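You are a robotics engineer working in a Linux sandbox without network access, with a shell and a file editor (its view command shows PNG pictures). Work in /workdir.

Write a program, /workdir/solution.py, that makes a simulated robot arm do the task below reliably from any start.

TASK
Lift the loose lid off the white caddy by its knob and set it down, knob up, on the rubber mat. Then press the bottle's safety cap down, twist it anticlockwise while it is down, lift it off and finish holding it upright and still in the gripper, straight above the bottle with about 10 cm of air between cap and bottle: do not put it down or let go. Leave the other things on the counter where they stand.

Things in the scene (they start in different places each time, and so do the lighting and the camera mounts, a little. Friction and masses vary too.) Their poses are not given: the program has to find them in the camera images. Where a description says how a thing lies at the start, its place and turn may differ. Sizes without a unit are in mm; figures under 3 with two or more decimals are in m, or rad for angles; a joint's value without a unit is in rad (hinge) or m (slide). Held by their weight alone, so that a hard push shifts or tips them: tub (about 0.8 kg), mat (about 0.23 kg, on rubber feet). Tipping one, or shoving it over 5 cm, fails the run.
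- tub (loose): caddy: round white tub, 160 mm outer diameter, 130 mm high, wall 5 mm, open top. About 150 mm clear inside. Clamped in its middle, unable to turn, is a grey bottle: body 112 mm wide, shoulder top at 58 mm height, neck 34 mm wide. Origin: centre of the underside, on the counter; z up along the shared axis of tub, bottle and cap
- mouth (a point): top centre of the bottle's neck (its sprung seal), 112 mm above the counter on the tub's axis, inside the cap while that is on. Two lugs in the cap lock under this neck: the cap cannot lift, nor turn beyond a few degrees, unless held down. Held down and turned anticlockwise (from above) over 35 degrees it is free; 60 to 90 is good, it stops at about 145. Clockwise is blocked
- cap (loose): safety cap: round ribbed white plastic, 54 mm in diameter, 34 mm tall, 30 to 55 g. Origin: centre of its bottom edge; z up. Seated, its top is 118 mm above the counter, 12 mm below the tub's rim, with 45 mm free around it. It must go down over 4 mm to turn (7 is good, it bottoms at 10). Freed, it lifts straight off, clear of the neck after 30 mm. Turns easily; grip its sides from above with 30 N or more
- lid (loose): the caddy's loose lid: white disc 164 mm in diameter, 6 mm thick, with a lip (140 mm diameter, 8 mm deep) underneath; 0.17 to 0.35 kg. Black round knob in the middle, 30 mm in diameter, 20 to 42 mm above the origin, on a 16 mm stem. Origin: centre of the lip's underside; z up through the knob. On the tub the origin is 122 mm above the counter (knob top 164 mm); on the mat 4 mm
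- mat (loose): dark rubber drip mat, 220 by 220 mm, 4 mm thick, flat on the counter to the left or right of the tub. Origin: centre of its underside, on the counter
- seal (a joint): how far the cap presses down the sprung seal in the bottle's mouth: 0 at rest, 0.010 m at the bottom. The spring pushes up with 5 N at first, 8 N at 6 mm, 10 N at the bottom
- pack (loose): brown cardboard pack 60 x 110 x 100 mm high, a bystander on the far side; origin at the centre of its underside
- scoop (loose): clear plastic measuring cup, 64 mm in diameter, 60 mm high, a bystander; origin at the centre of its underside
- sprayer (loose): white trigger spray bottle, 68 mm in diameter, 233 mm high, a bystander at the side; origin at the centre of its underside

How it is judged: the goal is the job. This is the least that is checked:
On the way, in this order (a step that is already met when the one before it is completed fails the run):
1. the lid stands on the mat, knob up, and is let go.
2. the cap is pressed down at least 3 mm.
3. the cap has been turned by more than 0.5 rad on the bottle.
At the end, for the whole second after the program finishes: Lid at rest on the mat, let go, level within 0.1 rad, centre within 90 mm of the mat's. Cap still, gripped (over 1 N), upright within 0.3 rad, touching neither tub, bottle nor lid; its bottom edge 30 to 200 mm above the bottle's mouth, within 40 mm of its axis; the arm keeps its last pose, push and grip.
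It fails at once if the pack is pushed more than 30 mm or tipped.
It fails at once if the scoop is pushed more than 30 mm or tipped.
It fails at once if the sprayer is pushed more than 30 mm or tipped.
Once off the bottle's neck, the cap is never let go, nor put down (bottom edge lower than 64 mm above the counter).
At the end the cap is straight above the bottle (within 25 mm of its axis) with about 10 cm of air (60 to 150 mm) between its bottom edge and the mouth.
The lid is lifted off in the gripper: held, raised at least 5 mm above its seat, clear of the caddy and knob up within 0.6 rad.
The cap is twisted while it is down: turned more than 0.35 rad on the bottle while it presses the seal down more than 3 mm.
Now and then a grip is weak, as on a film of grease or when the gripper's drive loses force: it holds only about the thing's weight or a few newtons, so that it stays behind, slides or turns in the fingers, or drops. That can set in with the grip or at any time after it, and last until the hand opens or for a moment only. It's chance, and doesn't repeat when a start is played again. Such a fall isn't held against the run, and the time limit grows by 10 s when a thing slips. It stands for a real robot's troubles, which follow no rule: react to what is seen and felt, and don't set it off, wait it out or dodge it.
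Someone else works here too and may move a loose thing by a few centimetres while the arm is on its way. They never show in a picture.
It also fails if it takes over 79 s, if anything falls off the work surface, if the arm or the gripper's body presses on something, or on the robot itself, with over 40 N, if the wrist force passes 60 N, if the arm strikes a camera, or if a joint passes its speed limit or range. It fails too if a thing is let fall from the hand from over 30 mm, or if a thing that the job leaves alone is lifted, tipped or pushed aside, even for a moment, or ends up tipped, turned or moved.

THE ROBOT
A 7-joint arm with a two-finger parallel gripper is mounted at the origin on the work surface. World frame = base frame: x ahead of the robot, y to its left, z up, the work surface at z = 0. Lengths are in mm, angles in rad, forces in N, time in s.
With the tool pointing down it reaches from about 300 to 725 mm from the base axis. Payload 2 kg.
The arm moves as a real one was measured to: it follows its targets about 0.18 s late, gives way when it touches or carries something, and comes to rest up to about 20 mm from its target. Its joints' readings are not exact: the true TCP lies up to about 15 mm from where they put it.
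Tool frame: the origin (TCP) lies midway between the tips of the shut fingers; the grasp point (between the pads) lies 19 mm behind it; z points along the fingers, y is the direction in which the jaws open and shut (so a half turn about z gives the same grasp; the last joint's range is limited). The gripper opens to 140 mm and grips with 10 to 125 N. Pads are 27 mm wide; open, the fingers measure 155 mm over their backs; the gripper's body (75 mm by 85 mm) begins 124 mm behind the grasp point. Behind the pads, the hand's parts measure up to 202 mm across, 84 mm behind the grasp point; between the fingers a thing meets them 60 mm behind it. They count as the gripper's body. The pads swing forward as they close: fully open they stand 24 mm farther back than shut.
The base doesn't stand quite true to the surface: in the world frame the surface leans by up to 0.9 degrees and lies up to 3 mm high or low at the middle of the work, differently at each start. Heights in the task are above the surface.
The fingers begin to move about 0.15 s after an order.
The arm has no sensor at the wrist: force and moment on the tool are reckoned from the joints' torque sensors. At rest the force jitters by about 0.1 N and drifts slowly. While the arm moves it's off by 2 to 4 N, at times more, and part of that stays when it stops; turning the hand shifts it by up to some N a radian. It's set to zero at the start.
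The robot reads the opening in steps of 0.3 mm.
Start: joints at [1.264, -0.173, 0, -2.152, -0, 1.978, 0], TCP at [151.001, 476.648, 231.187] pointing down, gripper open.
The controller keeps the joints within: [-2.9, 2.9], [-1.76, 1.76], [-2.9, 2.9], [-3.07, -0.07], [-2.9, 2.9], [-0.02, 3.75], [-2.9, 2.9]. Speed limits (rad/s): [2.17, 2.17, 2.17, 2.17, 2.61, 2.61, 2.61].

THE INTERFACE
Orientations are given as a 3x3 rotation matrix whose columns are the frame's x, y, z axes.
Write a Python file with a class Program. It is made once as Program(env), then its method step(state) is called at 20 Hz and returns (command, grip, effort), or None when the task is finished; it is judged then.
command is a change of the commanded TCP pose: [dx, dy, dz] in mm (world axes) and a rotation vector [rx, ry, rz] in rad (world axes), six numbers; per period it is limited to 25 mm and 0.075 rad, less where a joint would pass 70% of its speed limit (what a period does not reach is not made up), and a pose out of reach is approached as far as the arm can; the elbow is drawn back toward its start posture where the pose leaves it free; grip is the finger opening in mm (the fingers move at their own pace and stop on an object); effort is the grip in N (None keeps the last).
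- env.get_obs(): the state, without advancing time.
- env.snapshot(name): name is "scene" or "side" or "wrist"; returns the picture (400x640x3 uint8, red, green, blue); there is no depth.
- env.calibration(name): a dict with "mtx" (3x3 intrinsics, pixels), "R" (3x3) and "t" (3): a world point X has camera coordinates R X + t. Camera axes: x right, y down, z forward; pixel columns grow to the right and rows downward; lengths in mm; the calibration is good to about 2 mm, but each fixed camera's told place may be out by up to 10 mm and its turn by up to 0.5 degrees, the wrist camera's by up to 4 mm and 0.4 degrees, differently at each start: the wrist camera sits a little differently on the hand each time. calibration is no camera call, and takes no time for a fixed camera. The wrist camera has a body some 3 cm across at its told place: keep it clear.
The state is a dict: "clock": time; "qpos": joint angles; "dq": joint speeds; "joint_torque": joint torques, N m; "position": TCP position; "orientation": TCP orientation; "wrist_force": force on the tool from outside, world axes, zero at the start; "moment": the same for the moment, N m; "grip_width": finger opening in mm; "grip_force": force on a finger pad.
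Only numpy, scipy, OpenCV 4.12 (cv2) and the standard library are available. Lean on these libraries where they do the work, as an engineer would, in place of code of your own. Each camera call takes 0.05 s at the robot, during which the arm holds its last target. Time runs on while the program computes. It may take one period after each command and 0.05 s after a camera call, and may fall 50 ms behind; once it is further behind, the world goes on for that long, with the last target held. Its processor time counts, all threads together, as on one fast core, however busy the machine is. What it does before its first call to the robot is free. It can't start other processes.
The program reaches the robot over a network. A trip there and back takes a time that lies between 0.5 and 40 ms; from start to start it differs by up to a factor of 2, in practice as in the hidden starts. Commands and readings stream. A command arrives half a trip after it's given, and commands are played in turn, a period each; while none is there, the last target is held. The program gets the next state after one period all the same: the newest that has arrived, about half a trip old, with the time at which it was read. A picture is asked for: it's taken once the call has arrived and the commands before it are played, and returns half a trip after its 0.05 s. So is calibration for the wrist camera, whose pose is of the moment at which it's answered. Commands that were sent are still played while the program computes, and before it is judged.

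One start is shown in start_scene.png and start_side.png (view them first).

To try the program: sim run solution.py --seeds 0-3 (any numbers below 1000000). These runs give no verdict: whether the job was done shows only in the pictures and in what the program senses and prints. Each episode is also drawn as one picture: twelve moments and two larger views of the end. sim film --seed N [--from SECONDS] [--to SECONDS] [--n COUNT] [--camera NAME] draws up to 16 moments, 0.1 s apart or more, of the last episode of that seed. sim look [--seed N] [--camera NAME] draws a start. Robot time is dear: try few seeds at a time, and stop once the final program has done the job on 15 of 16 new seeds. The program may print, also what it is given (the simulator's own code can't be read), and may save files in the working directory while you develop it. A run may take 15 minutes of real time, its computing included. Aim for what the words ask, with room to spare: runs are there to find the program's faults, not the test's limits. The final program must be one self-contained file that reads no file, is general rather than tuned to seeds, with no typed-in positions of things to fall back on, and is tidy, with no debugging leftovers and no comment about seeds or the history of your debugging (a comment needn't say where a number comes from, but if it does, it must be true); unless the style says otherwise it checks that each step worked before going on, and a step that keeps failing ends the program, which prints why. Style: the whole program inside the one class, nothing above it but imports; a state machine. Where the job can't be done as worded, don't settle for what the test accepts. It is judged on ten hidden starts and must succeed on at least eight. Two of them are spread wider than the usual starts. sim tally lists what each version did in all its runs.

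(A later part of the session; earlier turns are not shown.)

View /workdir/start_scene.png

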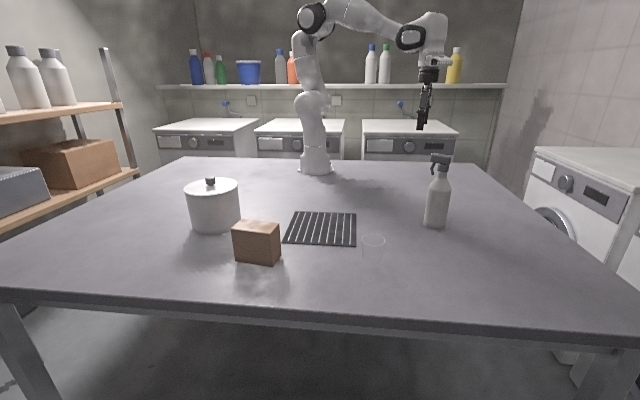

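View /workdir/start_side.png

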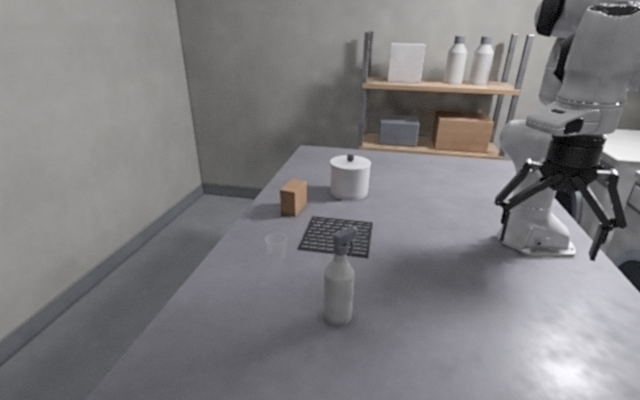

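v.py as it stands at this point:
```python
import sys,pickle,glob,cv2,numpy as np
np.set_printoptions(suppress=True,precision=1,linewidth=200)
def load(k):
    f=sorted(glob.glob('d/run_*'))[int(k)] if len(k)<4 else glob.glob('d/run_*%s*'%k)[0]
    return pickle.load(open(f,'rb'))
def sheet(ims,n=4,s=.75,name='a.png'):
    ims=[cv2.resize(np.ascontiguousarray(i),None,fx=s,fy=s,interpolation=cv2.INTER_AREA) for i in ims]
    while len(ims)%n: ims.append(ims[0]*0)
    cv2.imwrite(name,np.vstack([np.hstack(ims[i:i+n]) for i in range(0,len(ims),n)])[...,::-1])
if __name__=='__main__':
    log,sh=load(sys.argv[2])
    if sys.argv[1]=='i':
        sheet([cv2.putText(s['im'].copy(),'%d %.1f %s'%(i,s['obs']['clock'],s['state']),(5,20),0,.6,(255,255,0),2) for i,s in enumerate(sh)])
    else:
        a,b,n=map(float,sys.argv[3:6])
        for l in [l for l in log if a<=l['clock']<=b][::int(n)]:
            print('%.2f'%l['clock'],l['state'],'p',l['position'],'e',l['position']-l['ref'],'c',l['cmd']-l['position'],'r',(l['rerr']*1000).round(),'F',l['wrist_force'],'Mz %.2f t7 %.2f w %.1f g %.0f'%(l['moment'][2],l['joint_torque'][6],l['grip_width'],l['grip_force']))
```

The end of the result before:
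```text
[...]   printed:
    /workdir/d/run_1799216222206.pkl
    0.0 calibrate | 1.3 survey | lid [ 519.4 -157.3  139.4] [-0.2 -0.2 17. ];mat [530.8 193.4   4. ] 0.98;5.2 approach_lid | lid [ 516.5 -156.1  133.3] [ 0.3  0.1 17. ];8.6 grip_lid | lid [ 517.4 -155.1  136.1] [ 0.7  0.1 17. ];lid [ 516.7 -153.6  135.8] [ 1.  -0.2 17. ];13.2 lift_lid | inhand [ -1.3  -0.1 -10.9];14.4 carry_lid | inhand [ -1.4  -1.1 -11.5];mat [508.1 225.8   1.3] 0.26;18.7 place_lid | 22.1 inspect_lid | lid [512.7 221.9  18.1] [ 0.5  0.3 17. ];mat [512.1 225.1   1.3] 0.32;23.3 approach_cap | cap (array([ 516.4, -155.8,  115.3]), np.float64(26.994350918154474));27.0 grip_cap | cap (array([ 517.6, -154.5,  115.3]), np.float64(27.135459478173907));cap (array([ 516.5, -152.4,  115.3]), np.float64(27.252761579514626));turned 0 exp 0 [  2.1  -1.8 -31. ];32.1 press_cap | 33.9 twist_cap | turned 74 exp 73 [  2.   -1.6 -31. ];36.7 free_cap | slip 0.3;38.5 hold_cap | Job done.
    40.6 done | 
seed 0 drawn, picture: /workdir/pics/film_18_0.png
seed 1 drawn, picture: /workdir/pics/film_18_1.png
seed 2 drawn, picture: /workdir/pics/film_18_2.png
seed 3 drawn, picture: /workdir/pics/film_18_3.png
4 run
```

```bash
cd /workdir; python3 v.py i 2276; python3 v.py l 2349 7.5 13.5 2; python3 v.py l 2205 27 37.5 3
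```

View /workdir/a.png

View /workdir/pics/film_18_2.png

```text
7.50 grip_lid p [616.5 197.4 232.1] e [9.6 1.7 0.5] c [-10.1   4.5   6.1] r [-3.  5. -6.] F [-2.2 -1.  -0.5] Mz -0.18 t7 -0.44 w 70.0 g 0
7.67 grip_lid p [615.1 197.4 231.9] e [10.   2.   2.3] c [-12.4   3.9   4.2] r [-2.  1. -5.] F [-1.9 -1.3 -0.5] Mz -0.17 t7 -0.45 w 70.0 g 0
7.77 grip_lid p [614.8 197.5 231.8] e [14.7  2.5  8.4] c [-18.6   2.9  -1.8] r [-2.  0. -4.] F [-1.9 -1.4 -0.5] Mz -0.16 t7 -0.37 w 70.0 g 0
7.87 grip_lid p [614.  197.6 231.2] e [21.7  3.5 17.4] c [-26.5   1.5 -10.9] r [-2. -1. -1.] F [-1.1 -1.4  0.3] Mz -0.15 t7 -0.21 w 70.0 g 0
7.97 grip_lid p [608.6 196.8 227.8] e [25.2  3.6 24.7] c [-30.6   1.  -18.4] r [  0. -10.   1.] F [-0.2 -1.9  1.2] Mz -0.10 t7 -0.28 w 70.0 g 0
8.07 grip_lid p [600.2 195.5 220.8] e [24.6  3.2 27.3] c [-30.5   1.2 -21.3] r [  3. -21.   1.] F [-0.4 -0.5  1.9] Mz -0.07 t7 -0.18 w 70.0 g 0
8.17 grip_lid p [592.  194.7 210.9] e [21.4  2.9 23.5] c [-28.    1.2 -18. ] r [  4. -23.   0.] F [-0.8 -1.9  0.8] Mz -0.11 t7 -0.14 w 70.0 g 0
8.27 grip_lid p [583.4 194.  200. ] e [14.6  2.4 14.8] c [-22.3   1.4 -10.1] r [  3. -23.  -2.] F [-1.9 -1.8 -0. ] Mz -0.17 t7 -0.19 w 70.0 g 0
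8.37 grip_lid p [575.3 193.2 190.7] e [6.6 1.7 5.7] c [-15.6   1.9  -1.9] r [  3. -21.  -5.] F [-1.4 -1.4 -0.2] Mz -0.11 t7 -0.07 w 70.0 g 0
8.47 grip_lid p [569.1 192.3 185.2] e [0.4 0.8 0.1] c [-9.7  2.6  3.4] r [  2. -17.  -7.] F [ 0.2 -1.8 -0.5] Mz -0.01 t7 0.10 w 70.0 g 0
8.57 grip_lid p [565.3 191.6 183.3] e [-3.4 -0.  -1.8] c [-5.3  3.4  5.6] r [  0. -12.  -8.] F [-0.8 -2.1 -0.6] Mz -0.08 t7 0.01 w 70.0 g 0
8.67 grip_lid p [563.3 191.  183.7] e [-5.4 -0.6 -1.4] c [-2.1  4.   5.6] r [-1. -7. -8.] F [-0.5 -2.2 -0.3] Mz -0.06 t7 0.09 w 70.0 g 0
8.77 grip_lid p [562.6 190.8 184.8] e [-6.1 -0.8 -0.3] c [0.2 4.3 4.5] r [-3. -2. -8.] F [-0.8 -2.4 -1. ] Mz -0.09 t7 0.15 w 70.0 g 0
8.87 grip_lid p [562.7 190.8 185.7] e [-6.  -0.8  0.6] c [1.6 4.3 3.5] r [-4.  1. -8.] F [-0.5 -2.3 -0.4] Mz -0.06 t7 0.11 w 70.0 g 0
8.97 grip_lid p [563.3 191.  186.1] e [-5.4 -0.6  1. ] c [2.4 4.2 3.1] r [-5.  3. -8.] F [-0.2 -2.2 -1.2] Mz -0.06 t7 0.12 w 70.0 g 0
9.07 grip_lid p [563.5 191.1 186.1] e [-5.2 -0.5  1. ] c [3.5 4.1 2.9] r [-5.  3. -8.] F [-0.5 -2.3 -0.9] Mz -0.09 t7 0.25 w 70.0 g 0
9.17 grip_lid p [563.6 191.1 186.1] e [-5.1 -0.5  1. ] c [4.7 4.1 2.7] r [-5.  4. -8.] F [-0.5 -2.3 -0.9] Mz -0.09 t7 0.30 w 70.0 g 0
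9.27 grip_lid p [563.6 191.1 186.2] e [-5.1 -0.5  1.1] c [6.  4.1 2.5] r [-5.  4. -7.] F [-0.5 -2.3 -1. ] Mz -0.07 t7 0.25 w 70.0 g 0
9.37 grip_lid p [563.6 191.1 186.1] e [-5.1 -0.5  1.1] c [7.3 4.1 2.4] r [-5.  4. -5.] F [-0.6 -2.2 -0.9] Mz -0.08 t7 0.29 w 70.0 g 0
9.47 grip_lid p [563.6 191.1 186.2] e [-5.1 -0.5  1.1] c [8.6 4.1 2.2] r [-5.  4. -4.] F [-0.6 -2.4 -0.8] Mz -0.10 t7 0.23 w 70.0 g 0
9.57 grip_lid p [563.7 191.1 186.2] e [-5.  -0.4  1.1] c [9.8 4.  2. ] r [-5.  4. -3.] F [-0.9 -2.5 -0.7] Mz -0.12 t7 0.19 w 70.0 g 0
9.67 grip_lid p [564.1 191.3 186.5] e [-4.6 -0.3  1.4] c [10.6  3.9  1.5] r [-5.  4. -2.] F [-0.9 -2.3 -0.5] Mz -0.12 t7 0.19 w 70.0 g 0
9.77 grip_lid p [565.1 191.6 186.8] e [-3.6  0.   1.7] c [10.5  3.6  0.9] r [-6.  5. -1.] F [-1.3 -2.3 -0.3] Mz -0.15 t7 0.18 w 70.0 g 0
9.87 grip_lid p [566.4 192.  186.7] e [-2.3  0.5  1.6] c [9.8 3.1 0.6] r [-6.  6. -1.] F [-1.6 -2.1 -0.4] Mz -0.15 t7 0.21 w 70.0 g 0
9.97 grip_lid p [567.8 192.5 186.3] e [-0.9  0.9  1.2] c [8.6 2.6 0.8] r [-6.  7. -1.] F [-1.8 -2.5 -0.7] Mz -0.18 t7 0.18 w 70.0 g 0
10.14 grip_lid p [569.8 193.2 185.3] e [1.  1.6 1.4] c [6.6 1.7 0.5] r [-6.  6. -0.] F [-1.6 -2.4 -0.9] Mz -0.17 t7 0.19 w 70.0 g 0
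10.24 grip_lid p [570.4 193.4 184.8] e [1.5 1.6 7.1] c [ 5.8  1.3 -5.1] r [-6.  6. -0.] F [-1.7 -2.6 -0.6] Mz -0.18 t7 0.15 w 70.0 g 0
10.34 grip_lid p [570.5 193.4 184. ] e [ 1.3  1.3 16.5] c [  5.7   1.2 -14.6] r [-6.  5. -0.] F [-1.7 -2.3 -0.4] Mz -0.16 t7 0.19 w 70.0 g 0
10.44 grip_lid p [569.9 193.2 181.5] e [ 0.4  0.8 24.2] c [  6.4   1.5 -22.4] r [-4.  1.  0.] F [-1.1 -2.5  0.3] Mz -0.11 t7 0.26 w 70.0 g 0
10.54 grip_lid p [570.4 193.4 175.9] e [ 0.7  0.7 24.8] c [  6.    1.3 -23.3] r [-3. -3.  1.] F [-1.7 -2.3  1. ] Mz -0.18 t7 0.23 w 70.0 g 0
10.64 grip_lid p [571.7 193.9 166.8] e [ 2.   1.2 16.9] c [  4.3   0.6 -16.5] r [-2. -4.  1.] F [-0.8 -1.8  0.3] Mz -0.11 t7 0.21 w 70.0 g 0
10.74 grip_lid p [572.2 194.  156.9] e [2.5 1.3 7.1] c [ 3.2  0.2 -8.3] r [-2. -7.  1.] F [-0.4 -1.6 -0.4] Mz -0.08 t7 0.24 w 70.0 g 0
10.84 grip_lid p [572.2 194.  150. ] e [2.4 1.3 0.1] c [ 2.7 -0.  -1.7] r [ -1. -10.   1.] F [-1.2 -2.5 -0.2] Mz -0.15 t7 0.13 w 70.0 g 0
10.94 grip_lid p [572.1 194.  147. ] e [ 2.3  1.3 -2.9] c [ 2.3 -0.2  1.8] r [ -1. -10.   1.] F [-1.  -2.6 -0.4] Mz -0.13 t7 0.18 w 70.0 g 0
11.04 grip_lid p [572.4 194.1 146.3] e [ 2.6  1.4 -3.6] c [ 1.5 -0.5  3.4] r [-1. -9.  2.] F [-1.  -2.8 -0. ] Mz -0.14 t7 0.23 w 70.0 g 0
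11.14 grip_lid p [572.9 194.3 146.2] e [ 3.2  1.6 -3.7] c [ 0.2 -1.   4.3] r [-2. -7.  2.] F [-1.2 -2.6  0.2] Mz -0.14 t7 0.26 w 70.0 g 0
11.24 grip_lid p [573.4 194.4 146.2] e [ 3.6  1.7 -3.7] c [-1.1 -1.5  5.2] r [-2. -5.  2.] F [-1.4 -2.6  0.4] Mz -0.15 t7 0.19 w 70.0 g 0
11.34 grip_lid p [573.6 194.5 146.2] e [ 3.8  1.8 -3.7] c [-2.3 -1.9  6.1] r [-2. -4.  2.] F [-1.3 -2.6  0.4] Mz -0.15 t7 0.18 w 70.0 g 0
11.44 grip_lid p [573.3 194.4 146.4] e [ 3.6  1.7 -3.4] c [-2.9 -2.1  6.7] r [-3. -4.  3.] F [-1.4 -2.7  0.3] Mz -0.17 t7 0.14 w 70.0 g 0
11.54 grip_lid p [572.7 194.2 147.1] e [ 2.9  1.5 -2.7] c [-3.  -2.2  6.7] r [-3. -3.  2.] F [-1.2 -2.7 -0.1] Mz -0.15 t7 0.20 w 70.0 g 0
11.64 grip_lid p [571.9 193.9 148.1] e [ 2.1  1.2 -1.8] c [-2.7 -2.2  6.1] r [-3. -3.  2.] F [-1.1 -2.2 -0.6] Mz -0.12 t7 0.19 w 70.0 g 0
11.74 grip_lid p [571.1 193.6 149.1] e [ 1.3  0.9 -0.7] c [-2.2 -2.   5.3] r [-3. -2.  2.] F [-0.7 -2.3 -0.4] Mz -0.08 t7 0.23 w 70.0 g 0
11.91 grip_lid p [569.9 193.2 150.3] e [0.2 0.5 0.4] c [-1.  -1.6  4.1] r [-4. -1.  2.] F [-0.3 -2.3 -0.1] Mz -0.05 t7 0.28 w 70.0 g 0
12.01 grip_lid p [569.5 193.1 150.5] e [-0.3  0.4  0.6] c [-0.6 -1.5  3.9] r [-4. -1.  2.] F [-0.1 -2.3  0. ] Mz -0.05 t7 0.30 w 70.0 g 0
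12.11 grip_lid p [569.3 193.  150.5] e [-0.5  0.3  0.6] c [-0.4 -1.4  3.9] r [-3. -1.  2.] F [-0.  -2.3 -0.4] Mz -0.06 t7 0.29 w 49.8 g 0
12.21 grip_lid p [569.4 193.1 150.8] e [-0.4  0.4  0.9] c [-0.5 -1.5  3.6] r [-4. -1.  2.] F [-1.1 -3.3 -0.9] Mz -0.04 t7 0.23 w 26.4 g 61
12.31 grip_lid p [569.  193.2 151.3] e [-0.8  0.5  1.5] c [-0.1 -1.6  3. ] r [-4.  0.  2.] F [ 0.2 -2.3 -1.9] Mz -0.05 t7 0.25 w 26.4 g 61
12.41 grip_lid p [568.5 193.  150.8] e [-1.2  0.3  1. ] c [ 0.4 -1.4  3.5] r [-4. -1.  2.] F [-0.3 -2.5  0.5] Mz -0.03 t7 0.27 w 26.4 g 61
12.51 recover_lid p [568.4 192.9 150.6] e [-0.2 -0.1 -0.2] c [-0.7 -1.   4.7] r [-4. -1.  2.] F [ 0.  -2.4 -0.1] Mz -0.04 t7 0.26 w 29.4 g 7
12.61 recover_lid p [568.3 193.  150.5] e [-0.2 -0.  -0.3] c [-0.6 -1.1  4.8] r [-4. -1.  2.] F [ 0.2 -2.8 -0.4] Mz -0.03 t7 0.31 w 29.7 g 5
12.71 recover_lid p [568.3 193.1 150.6] e [-0.2  0.1 -0.2] c [-0.6 -1.2  4.7] r [-4. -1.  2.] F [ 0.1 -2.8  0.2] Mz -0.05 t7 0.28 w 49.8 g 0
12.81 recover_lid p [568.3 193.2 150.8] e [-0.2  0.2 -0.2] c [-0.6 -1.3  4.7] r [-4. -1.  2.] F [-0.1 -2.8  0.1] Mz -0.05 t7 0.25 w 69.6 g 0
12.91 recover_lid p [568.3 193.4 151. ] e [-0.2  0.4 -3.5] c [-0.6 -1.5  8. ] r [-4. -0.  2.] F [-0.1 -2.8  0. ] Mz -0.07 t7 0.26 w 70.0 g 0
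13.01 recover_lid p [568.3 193.4 151.1] e [ -0.2   0.4 -11.8] c [-0.7 -1.5 16.3] r [-4.  0.  2.] F [-0.1 -2.8 -0.2] Mz -0.06 t7 0.24 w 70.0 g 0
13.11 recover_lid p [568.6 193.6 152.3] e [  0.1   0.6 -21.4] c [-1.  -1.8 25.9] r [-4.  2.  2.] F [-0.2 -3.1 -0.7] Mz -0.08 t7 0.25 w 70.0 g 0
13.21 recover_lid p [569.7 194.2 156.2] e [  1.2   1.2 -26. ] c [-2.1 -2.4 30.8] r [-7.  8.  2.] F [-1.5 -2.6 -1.3] Mz -0.16 t7 0.14 w 70.0 g 0
13.31 recover_lid p [571.1 194.9 163.8] e [  2.5   1.9 -21.9] c [-4.  -3.5 27.4] r [-9. 17.  1.] F [-1.4 -1.7 -1.1] Mz -0.14 t7 0.24 w 70.0 g 0
13.41 recover_lid p [571.  195.1 173.6] e [  2.4   2.1 -12.4] c [-4.4 -4.1 19.4] r [-10.  20.   1.] F [-1.6 -2.8 -0.7] Mz -0.17 t7 0.10 w 70.0 g 0
27.03 grip_cap p [587.1 160.3 100.5] e [-0.4  0.1  7.9] c [ 3.5  3.9 -9.1] r [-1. -1. -2.] F [ 6.3 -4.3 -0.6] Mz -0.30 t7 -0.55 w 79.9 g 0
27.18 grip_cap p [586.9 160.4  90. ] e [-0.6  0.2 -2.6] c [3.8 3.8 1.6] r [-1. -6. -2.] F [ 6.5 -4.3 -0.7] Mz -0.29 t7 -0.53 w 79.9 g 0
27.33 grip_cap p [587.6 160.4  88.9] e [ 0.1  0.1 -3.8] c [3.1 3.8 4.1] r [-0. -4. -2.] F [ 6.4 -4.2 -0.6] Mz -0.30 t7 -0.56 w 79.9 g 0
27.48 grip_cap p [588.2 160.5  89. ] e [ 0.7  0.3 -3.6] c [2.4 3.6 5.3] r [-1. -3. -2.] F [ 6.2 -4.2 -0.2] Mz -0.29 t7 -0.53 w 79.9 g 0
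27.63 grip_cap p [588.4 160.7  89. ] e [ 0.9  0.5 -3.6] c [2.1 3.5 6.5] r [-1. -2. -2.] F [ 6.1 -4.1 -0.3] Mz -0.28 t7 -0.55 w 79.9 g 0
27.78 grip_cap p [588.4 160.7  89.1] e [ 0.9  0.5 -3.6] c [2.  3.4 7.8] r [-0. -2. -2.] F [ 6.  -4.2 -0.3] Mz -0.28 t7 -0.54 w 79.9 g 0
27.93 grip_cap p [588.6 160.8  89.8] e [ 1.1  0.6 -2.9] c [1.5 3.3 8.2] r [-1. -1. -1.] F [ 5.5 -4.1 -0.5] Mz -0.26 t7 -0.55 w 79.9 g 0
28.08 grip_cap p [589.1 161.   91. ] e [ 1.6  0.8 -1.6] c [0.7 3.1 7.4] r [-1.  1. -1.] F [ 5.7 -4.4 -0.6] Mz -0.25 t7 -0.52 w 79.9 g 0
28.30 grip_cap p [589.7 161.2  92.5] e [ 2.2  0.9 -0.1] c [0.2 2.9 6. ] r [-2.  4. -1.] F [ 5.4 -4.2 -0.9] Mz -0.26 t7 -0.57 w 79.9 g 0
28.45 grip_cap p [589.7 161.4  92.9] e [2.3 1.2 0.2] c [0.1 2.7 5.6] r [-2.  4. -0.] F [ 4.2 -5.3  2.4] Mz -0.23 t7 -0.51 w 51.5 g 61
28.60 grip_cap p [590.  161.4  93.5] e [2.5 1.2 0.9] c [-0.1  2.6  4.9] r [-2.  5. -0.] F [ 6.1 -4.6 -2.2] Mz -0.27 t7 -0.62 w 51.5 g 60
28.75 press_cap p [590.  161.5  93.5] e [0.  0.  1.2] c [2.4 3.9 4.6] r [-2.  5. -0.] F [ 6.1 -4.5 -2.2] Mz -0.29 t7 -0.57 w 51.5 g 60
28.97 press_cap p [590.  161.5  93.5] e [0. 0. 5.] c [2.4 3.9 0.8] r [-2.  5.  0.] F [ 6.1 -4.6 -2. ] Mz -0.28 t7 -0.58 w 51.5 g 60
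29.12 press_cap p [590.  161.5  93.5] e [-0.   0.   8.7] c [ 2.4  3.9 -2.9] r [-2.  5. -0.] F [ 6.1 -4.7 -1.8] Mz -0.27 t7 -0.56 w 51.5 g 60
29.27 press_cap p [589.8 161.5  93.1] e [-0.2  0.1 12. ] c [ 2.5  3.8 -6.2] r [-1.  5. -0.] F [ 5.6 -4.9  0.9] Mz -0.27 t7 -0.56 w 51.5 g 61
29.42 press_cap p [589.8 161.5  93. ] e [-0.2  0.1 15.7] c [ 2.6  3.8 -9.9] r [-1.  4.  0.] F [ 5.5 -5.   2.2] Mz -0.27 t7 -0.60 w 51.5 g 61
29.57 press_cap p [589.8 161.5  92.8] e [-0.2  0.1 19.3] c [  2.6   3.8 -13.5] r [-2.  5.  0.] F [ 4.9 -5.1  3.8] Mz -0.26 t7 -0.63 w 51.5 g 61
29.72 press_cap p [589.8 161.6  91.5] e [-0.2  0.1 21.7] c [  2.5   3.7 -15.8] r [-2.  6.  0.] F [ 5.3 -5.1  4.3] Mz -0.30 t7 -0.58 w 51.5 g 61
29.87 press_cap p [589.8 161.6  89.2] e [-0.1  0.2 23.2] c [  2.5   3.7 -17.3] r [-3.  7.  0.] F [ 4.7 -4.7  6.2] Mz -0.26 t7 -0.63 w 51.5 g 61
30.02 press_cap p [589.9 161.7  87.1] e [-0.1  0.3 24.8] c [  2.5   3.6 -19. ] r [-3.  8.  0.] F [ 4.5 -4.7  7.4] Mz -0.26 t7 -0.61 w 51.5 g 61
30.17 press_cap p [589.9 161.7  85.1] e [-0.1  0.3 26.6] c [  2.5   3.6 -20.8] r [-3.  8.  0.] F [ 4.6 -4.9  8.7] Mz -0.28 t7 -0.64 w 51.5 g 61
30.32 press_cap p [589.9 161.8  83.2] e [-0.1  0.4 24.6] c [  2.4   3.5 -18.8] r [-4.  9.  0.] F [ 4.3 -5.   9.8] Mz -0.27 t7 -0.56 w 51.5 g 61
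30.47 twist_cap p [590.  161.8  82.7] e [-0.   0.4 24.2] c [  2.4   3.5 -18.4] r [-4.  9.  1.] F [ 3.3 -5.5 12. ] Mz -0.29 t7 -0.64 w 51.5 g 61
30.62 twist_cap p [590.  161.8  82.7] e [-0.   0.4 24.2] c [  2.4   3.5 -18.4] r [-4.  9. 11.] F [ 3.3 -5.5 12.6] Mz -0.29 t7 -0.57 w 51.5 g 61
30.77 twist_cap p [589.9 161.9  82.7] e [-0.   0.4 24.2] c [  2.4   3.5 -18.4] r [-4.  9. 37.] F [ 3.2 -5.4 12.5] Mz -0.32 t7 -0.66 w 51.5 g 61
30.92 twist_cap p [590.1 162.   82.8] e [ 0.1  0.5 24.3] c [  2.2   3.4 -18.4] r [-4.  9. 76.] F [ 4.  -5.  11.2] Mz -0.32 t7 -0.74 w 51.5 g 61
31.07 twist_cap p [590.4 162.1  82.8] e [ 0.5  0.7 24.3] c [  1.9   3.2 -18.4] r [ -5.  10. 120.] F [ 4.  -4.5  9.8] Mz -0.30 t7 -0.65 w 51.5 g 61
31.22 twist_cap p [590.9 162.5  82.8] e [ 0.9  1.1 24.3] c [  1.5   2.8 -18.5] r [ -6.  11. 164.] F [ 4.2 -3.3  9.5] Mz -0.32 t7 -0.62 w 51.5 g 61
31.37 twist_cap p [591.2 163.3  82.9] e [ 1.2  1.9 24.3] c [  1.1   2.  -18.5] r [ -7.  13. 202.] F [ 3.7 -3.4  9.5] Mz -0.25 t7 -0.57 w 51.5 g 61
31.52 twist_cap p [591.4 164.3  82.9] e [ 1.4  2.8 24.4] c [  1.    1.  -18.5] r [ -8.  13. 231.] F [ 2.9 -2.5  9.9] Mz -0.19 t7 -0.51 w 51.5 g 61
31.67 twist_cap p [591.3 165.2  82.9] e [ 1.3  3.8 24.4] c [  1.1   0.1 -18.6] r [-12.  12. 249.] F [ 2.6 -2.   9.8] Mz -0.16 t7 -0.48 w 51.5 g 61
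31.82 twist_cap p [591.  166.1  83. ] e [ 1.1  4.7 24.5] c [  1.3  -0.8 -18.6] r [-16.  11. 253.] F [ 0.8 -1.5 10.4] Mz -0.12 t7 -0.39 w 51.5 g 61
31.97 twist_cap p [590.7 167.   83. ] e [ 0.7  5.6 24.5] c [  1.7  -1.7 -18.6] r [-19.   9. 243.] F [-1.5 -1.7 11.8] Mz -0.11 t7 -0.39 w 51.5 g 61
32.12 twist_cap p [590.4 167.5  83. ] e [ 0.5  6.  24.5] c [  1.9  -2.2 -18.7] r [-23.   8. 222.] F [-3.  -1.5 12.3] Mz -0.05 t7 -0.32 w 51.5 g 62
32.27 twist_cap p [590.2 167.9  83.1] e [ 0.3  6.4 24.5] c [  2.1  -2.6 -18.7] r [-25.   7. 189.] F [-3.9 -1.  12.8] Mz -0.03 t7 -0.35 w 51.5 g 62
32.42 twist_cap p [590.1 168.3  83.1] e [ 0.1  6.8 24.6] c [  2.3  -3.  -18.8] r [-26.   7. 147.] F [-4.8  0.2 12.1] Mz -0.05 t7 -0.37 w 51.5 g 61
32.57 twist_cap p [590.  168.5  83.1] e [ 0.   7.  24.6] c [  2.4  -3.2 -18.8] r [-26.   8. 103.] F [-5.6 -1.3 11.8] Mz 0.03 t7 -0.34 w 51.5 g 61
32.72 twist_cap p [590.  168.4  83.1] e [ 0.   6.9 24.6] c [  2.3  -3.1 -18.8] r [-26.   8.  63.] F [-6.4 -1.4 12.9] Mz 0.04 t7 -0.33 w 51.5 g 61
32.87 twist_cap p [590.  168.3  83.1] e [ 0.1  6.9 24.6] c [  2.3  -3.  -18.8] r [-26.   9.  33.] F [-7.4 -1.7 13.1] Mz 0.06 t7 -0.28 w 51.5 g 61
33.02 twist_cap p [590.  168.3  83.1] e [ 0.1  6.9 24.6] c [  2.3  -3.  -18.8] r [-26.   9.  20.] F [-7.9 -1.8 13.7] Mz 0.04 t7 -0.38 w 51.5 g 62
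33.17 free_cap p [590.  168.3  83.1] e [ 0.   6.9 24.4] c [  2.3  -3.  -18.6] r [-26.   9.  15.] F [-7.3 -1.7 13.7] Mz 0.05 t7 -0.30 w 51.5 g 62
33.38 free_cap p [590.  168.3  83.1] e [ 0.   6.9 17.2] c [  2.3  -3.  -11.4] r [-26.   9.  13.] F [-7.5 -1.6 13.8] Mz 0.03 t7 -0.35 w 51.5 g 62
33.53 free_cap p [590.1 168.3  83.2] e [0.1 6.8 1.8] c [ 2.3 -3.   4. ] r [-26.   9.  13.] F [-7.2 -1.1 11.2] Mz 0.05 t7 -0.32 w 51.5 g 61
33.68 free_cap p [590.4 168.3  84.7] e [ 0.4  6.8 -7.6] c [ 1.9 -2.9 13.4] r [-26.  11.  10.] F [-6.4 -0.5  7. ] Mz 0.06 t7 -0.30 w 51.5 g 61
33.83 free_cap p [590.4 167.9  92. ] e [ 0.4  6.5 -2.5] c [ 2.  -2.6  8.4] r [-24.  11.   8.] F [-5.5  0.4  4.1] Mz 0.03 t7 -0.39 w 51.5 g 61
33.98 free_cap p [590.6 167.2  95.1] e [ 0.6  5.8 -2.4] c [ 1.8 -1.9  8.2] r [-23.  12.   7.] F [-4.4 -0.  -0.6] Mz 0.07 t7 -0.22 w 51.5 g 60
34.13 free_cap p [590.6 166.8  95.1] e [ 0.6  5.3 -5.5] c [ 1.7 -1.5 11.3] r [-22.  12.   6.] F [-4.6  0.2 -0. ] Mz 0.06 t7 -0.32 w 51.5 g 60
34.28 free_cap p [590.7 166.4  95.5] e [ 0.7  5.  -8. ] c [ 1.7 -1.1 13.8] r [-20.  11.   5.] F [-4.6  0.1 -0.3] Mz 0.07 t7 -0.34 w 51.5 g 60
34.43 free_cap p [590.7 166.   97. ] e [ 0.8  4.5 -9.6] c [ 1.6 -0.7 15.4] r [-18.   9.   5.] F [-4.3 -0.3 -0.7] Mz 0.07 t7 -0.28 w 51.5 g 60
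34.58 free_cap p [590.7 165.5  99.2] e [  0.8   4.1 -10.4] c [ 1.6 -0.2 16.2] r [-17.   8.   4.] F [-4.4 -0.1 -0.5] Mz 0.04 t7 -0.31 w 51.5 g 60
34.73 free_cap p [590.8 165.1 102.1] e [  0.8   3.7 -10.4] c [ 1.6  0.2 16.2] r [-15.   8.   4.] F [-4.4  0.3 -0.2] Mz 0.03 t7 -0.27 w 51.5 g 60
34.88 free_cap p [590.8 164.8 105.3] e [ 0.9  3.4 -7.2] c [ 1.5  0.5 13. ] r [-14.   8.   3.] F [-4.3  0.1 -0.7] Mz 0.04 t7 -0.29 w 51.5 g 60
35.03 hold_cap p [591.8 164.7 108. ] e [ 1.9  3.3 -4.6] c [ 0.3  0.2 11. ] r [-14.  11.   3.] F [-3.1  0.6 -1. ] Mz 0.02 t7 -0.30 w 51.5 g 60
35.25 hold_cap p [594.6 164.7 110.4] e [ 4.6  3.2 -3.9] c [-4.  -0.9 11.1] r [-14.  16.   3.] F [-3.3  0.4 -1.1] Mz 0.03 t7 -0.35 w 51.5 g 60
35.40 hold_cap p [594.1 164.4 111. ] e [ 4.2  2.9 -9.5] c [-5.2 -1.7 17.2] r [-12.  14.   3.] F [-3.   0.1 -1.6] Mz 0.04 t7 -0.31 w 51.5 g 60
35.55 hold_cap p [592.7 163.9 113.9] e [  2.8   2.5 -18.1] c [-5.  -2.1 26.3] r [-9.  7.  3.] F [-3.  -0.2 -1.6] Mz 0.05 t7 -0.24 w 51.5 g 60
35.70 hold_cap p [591.6 163.4 122. ] e [  1.6   2.  -26.1] c [-4.4 -2.3 34.7] r [-6.  1.  2.] F [-3.2  0.4 -1.8] Mz 0.02 t7 -0.26 w 51.5 g 60
35.85 hold_cap p [591.  162.9 135.9] e [  1.    1.5 -30.7] c [-4.1 -2.3 39.7] r [-4. -1.  2.] F [-4.7  0.3 -1.5] Mz 0.06 t7 -0.28 w 51.5 g 60
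36.00 hold_cap p [590.7 162.4 154.3] e [  0.7   0.9 -30.9] c [-3.9 -2.  40.3] r [-2. -1.  2.] F [-3.   0.5  0. ] Mz 0.02 t7 -0.30 w 51.5 g 60
36.15 hold_cap p [590.4 161.7 174.5] e [  0.4   0.3 -26.7] c [-3.6 -1.3 36.4] r [ 0. -0.  2.] F [-2.3  0.8 -0.9] Mz -0.02 t7 -0.34 w 51.5 g 60
36.30 hold_cap p [590.3 161.2 193.5] e [  0.3  -0.3 -19.2] c [-3.5 -0.8 29.1] r [1. 1. 2.] F [-2.9  1.2 -2. ] Mz -0.02 t7 -0.36 w 51.5 g 60
36.45 hold_cap p [590.3 160.9 208.8] e [  0.4  -0.6 -10.1] c [-3.6 -0.5 20.1] r [2. 2. 2.] F [-3.9  0.6 -1.4] Mz 0.02 t7 -0.27 w 51.5 g 60
36.60 hold_cap p [590.6 160.8 218.7] e [ 0.6 -0.6 -1.9] c [-3.9 -0.4 11.9] r [2. 3. 1.] F [-3.5  0.9 -0.5] Mz 0.01 t7 -0.31 w 51.5 g 60
36.75 hold_cap p [590.9 160.8 222.8] e [ 1.  -0.7  2.2] c [-4.4 -0.3  7.1] r [3. 3. 1.] F [-4.1  0.6 -1.2] Mz 0.03 t7 -0.30 w 51.5 g 60
36.90 hold_cap p [590.8 160.5 223.2] e [ 0.8 -0.9  2.5] c [-4.2 -0.   6.5] r [3. 2. 1.] F [-3.6  0.8 -1.1] Mz 0.00 t7 -0.40 w 51.5 g 60
37.05 hold_cap p [590.7 160.4 223.1] e [ 0.7 -1.1  2.5] c [-4.1  0.2  6.5] r [4. 2. 1.] F [-3.5  0.8 -1.2] Mz 0.00 t7 -0.28 w 51.5 g 60
```

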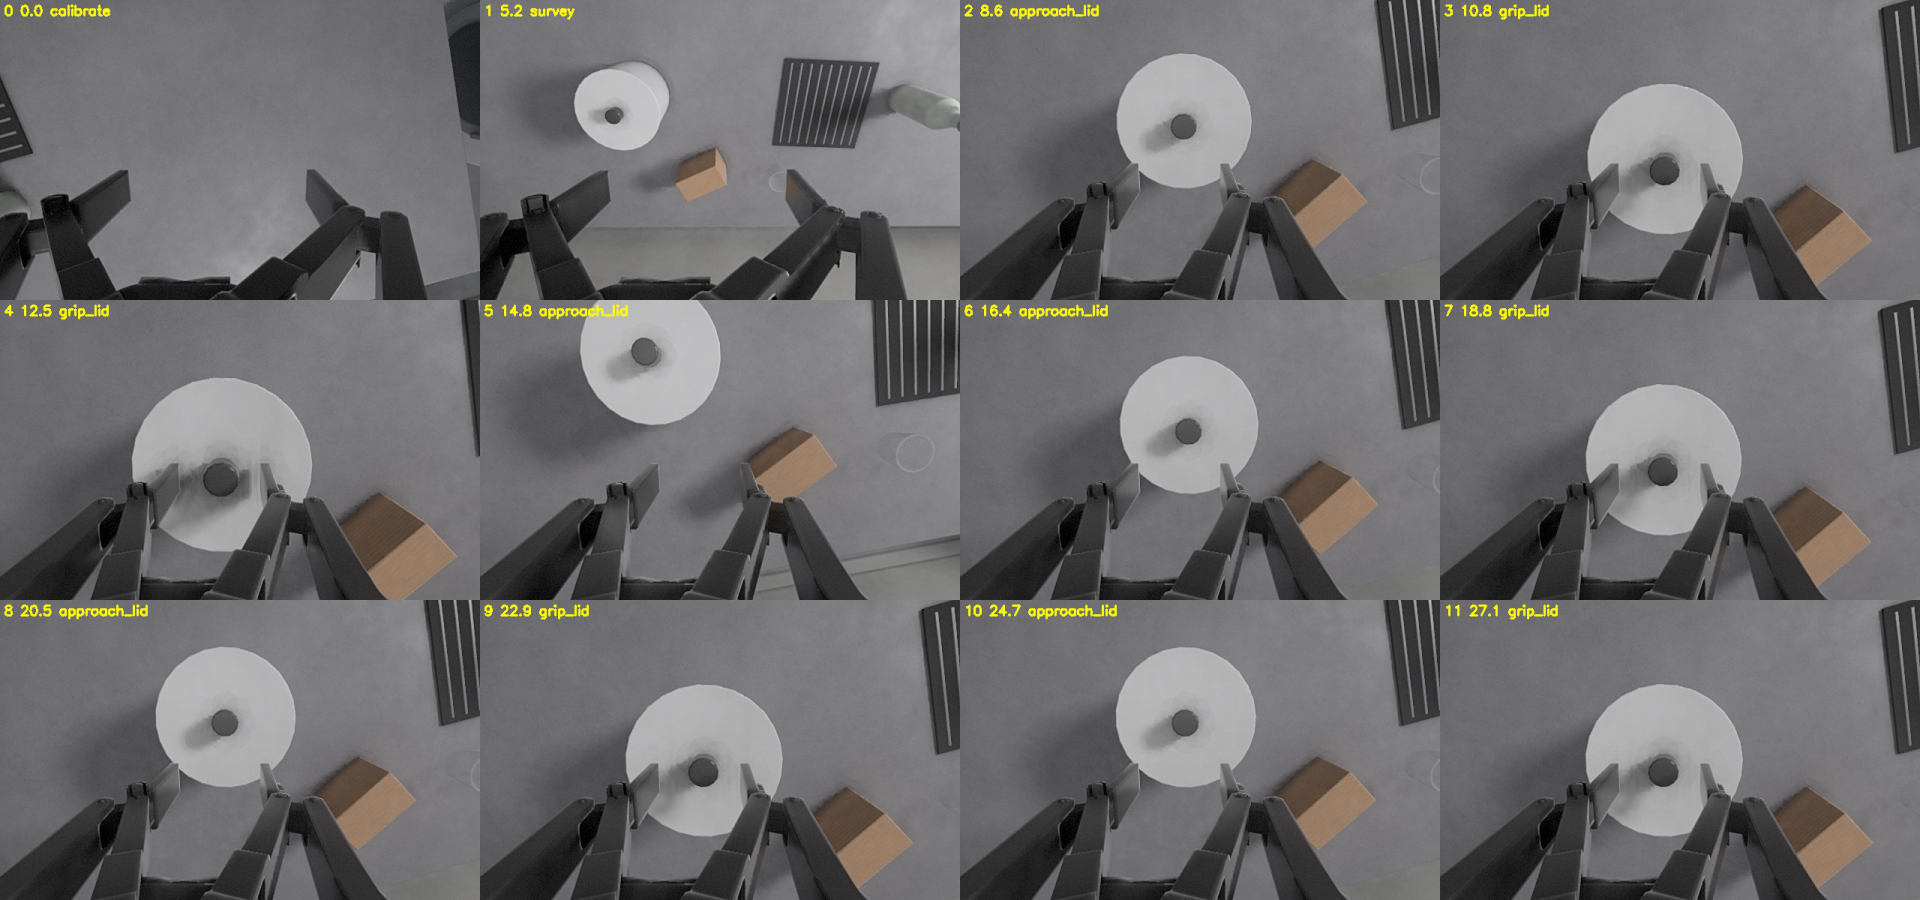

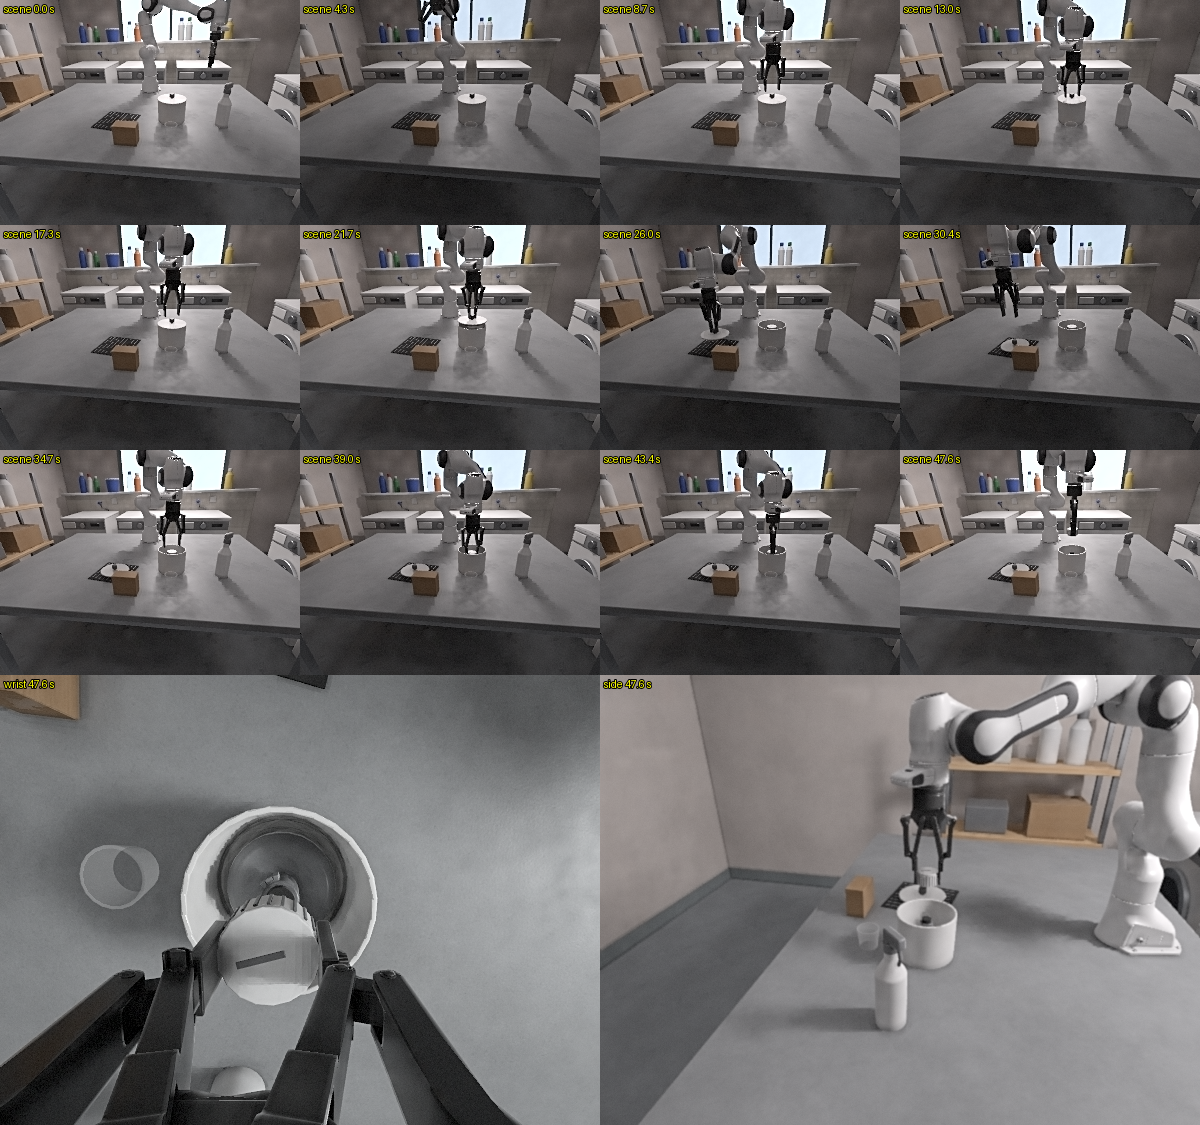

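```bash
cd /workdir; python3 -c "
from v import *
np.set_printoptions(precision=3)
for k in ('2205','2206'):
  log,sh=load(k)
  for l in [l for l in log if l['state'] in('twist_cap','free_cap')][::7]: print(l['state'],l['qpos'],l['position'],l['rerr'])
"; sim film --seed 0 --from 30 --to 35 --n 4 --camera side
```

```text
twist_cap [ 0.237  0.294  0.032 -1.961 -0.011  2.265  0.012] [589.958 161.83   82.74 ] [-0.004  0.009  0.   ]
twist_cap [ 0.238  0.294  0.031 -1.961 -0.01   2.265  0.007] [589.946 161.853  82.734] [-0.004  0.009  0.037]
twist_cap [ 0.238  0.295  0.031 -1.961 -0.01   2.267 -0.067] [590.596 162.202  82.813] [-0.005  0.011  0.135]
twist_cap [ 0.238  0.295  0.034 -1.961 -0.01   2.271 -0.273] [591.341 163.953  82.882] [-0.008  0.013  0.223]
twist_cap [ 0.212  0.295  0.061 -1.961 -0.01   2.271 -0.581] [591.031 166.149  82.977] [-0.016  0.011  0.253]
twist_cap [ 0.182  0.295  0.091 -1.961 -0.01   2.271 -0.905] [590.358 167.632  83.031] [-0.024  0.008  0.212]
twist_cap [ 0.166  0.295  0.108 -1.962 -0.011  2.271 -1.149] [590.005 168.46   83.14 ] [-0.027  0.008  0.118]
twist_cap [ 0.165  0.295  0.109 -1.962 -0.012  2.271 -1.262] [590.035 168.315  83.139] [-0.026  0.009  0.033]
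free_cap [ 0.165  0.295  0.109 -1.962 -0.012  2.271 -1.281] [590.016 168.316  83.135] [-0.026  0.009  0.014]
free_cap [ 0.165  0.295  0.109 -1.962 -0.012  2.271 -1.284] [590.243 168.284  83.661] [-0.026  0.01   0.011]
free_cap [ 0.168  0.278  0.105 -1.954 -0.012  2.248 -1.289] [590.555 167.234  95.138] [-0.023  0.012  0.007]
free_cap [ 0.178  0.278  0.094 -1.951 -0.012  2.243 -1.291] [590.67  166.28   95.929] [-0.02   0.011  0.005]
free_cap [ 0.187  0.274  0.085 -1.941 -0.012  2.226 -1.292] [590.754 165.286 101.095] [-0.016  0.008  0.004]
twist_cap [-0.256  0.109 -0.033 -2.25   0.002  2.38   0.003] [ 518.31  -154.892   75.016] [0.008 0.019 0.001]
twist_cap [-0.258  0.109 -0.032 -2.25   0.002  2.38   0.003] [ 518.303 -154.875   75.002] [0.008 0.019 0.042]
twist_cap [-0.264  0.109 -0.025 -2.25   0.002  2.381 -0.055] [ 518.73  -154.729   75.054] [0.006 0.021 0.155]
twist_cap [-0.28   0.109 -0.009 -2.25   0.002  2.384 -0.263] [ 519.782 -154.258   75.129] [0.004 0.024 0.243]
twist_cap [-0.301  0.11   0.013 -2.25   0.002  2.386 -0.574] [ 520.409 -153.519   75.181] [0.001 0.026 0.27 ]
twist_cap [-0.32   0.109  0.033 -2.25   0.002  2.386 -0.901] [ 520.58  -153.036   75.225] [-0.     0.026  0.224]
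twist_cap [-0.332  0.11   0.044 -2.25   0.002  2.386 -1.147] [ 520.611 -152.897   75.231] [-0.     0.026  0.13 ]
twist_cap [-0.333  0.11   0.045 -2.25   0.002  2.386 -1.26 ] [ 520.609 -152.851   75.222] [0.001 0.026 0.046]
free_cap [-0.333  0.109  0.045 -2.251  0.002  2.386 -1.277] [ 520.581 -152.83    75.202] [0.001 0.026 0.028]
free_cap [-0.333  0.109  0.045 -2.251  0.002  2.385 -1.279] [ 520.702 -152.872   75.617] [0.001 0.027 0.026]
free_cap [-0.333  0.087  0.045 -2.244  0.002  2.358 -1.283] [ 520.185 -152.969   87.542] [0.003 0.027 0.023]
free_cap [-0.333  0.087  0.045 -2.241  0.002  2.353 -1.284] [ 519.926 -152.884   88.233] [0.002 0.025 0.022]
free_cap [-0.333  0.08   0.045 -2.233  0.002  2.334 -1.284] [ 519.962 -153.168   94.031] [0.001 0.023 0.022]
picture: /workdir/pics/part_0_0.png
```

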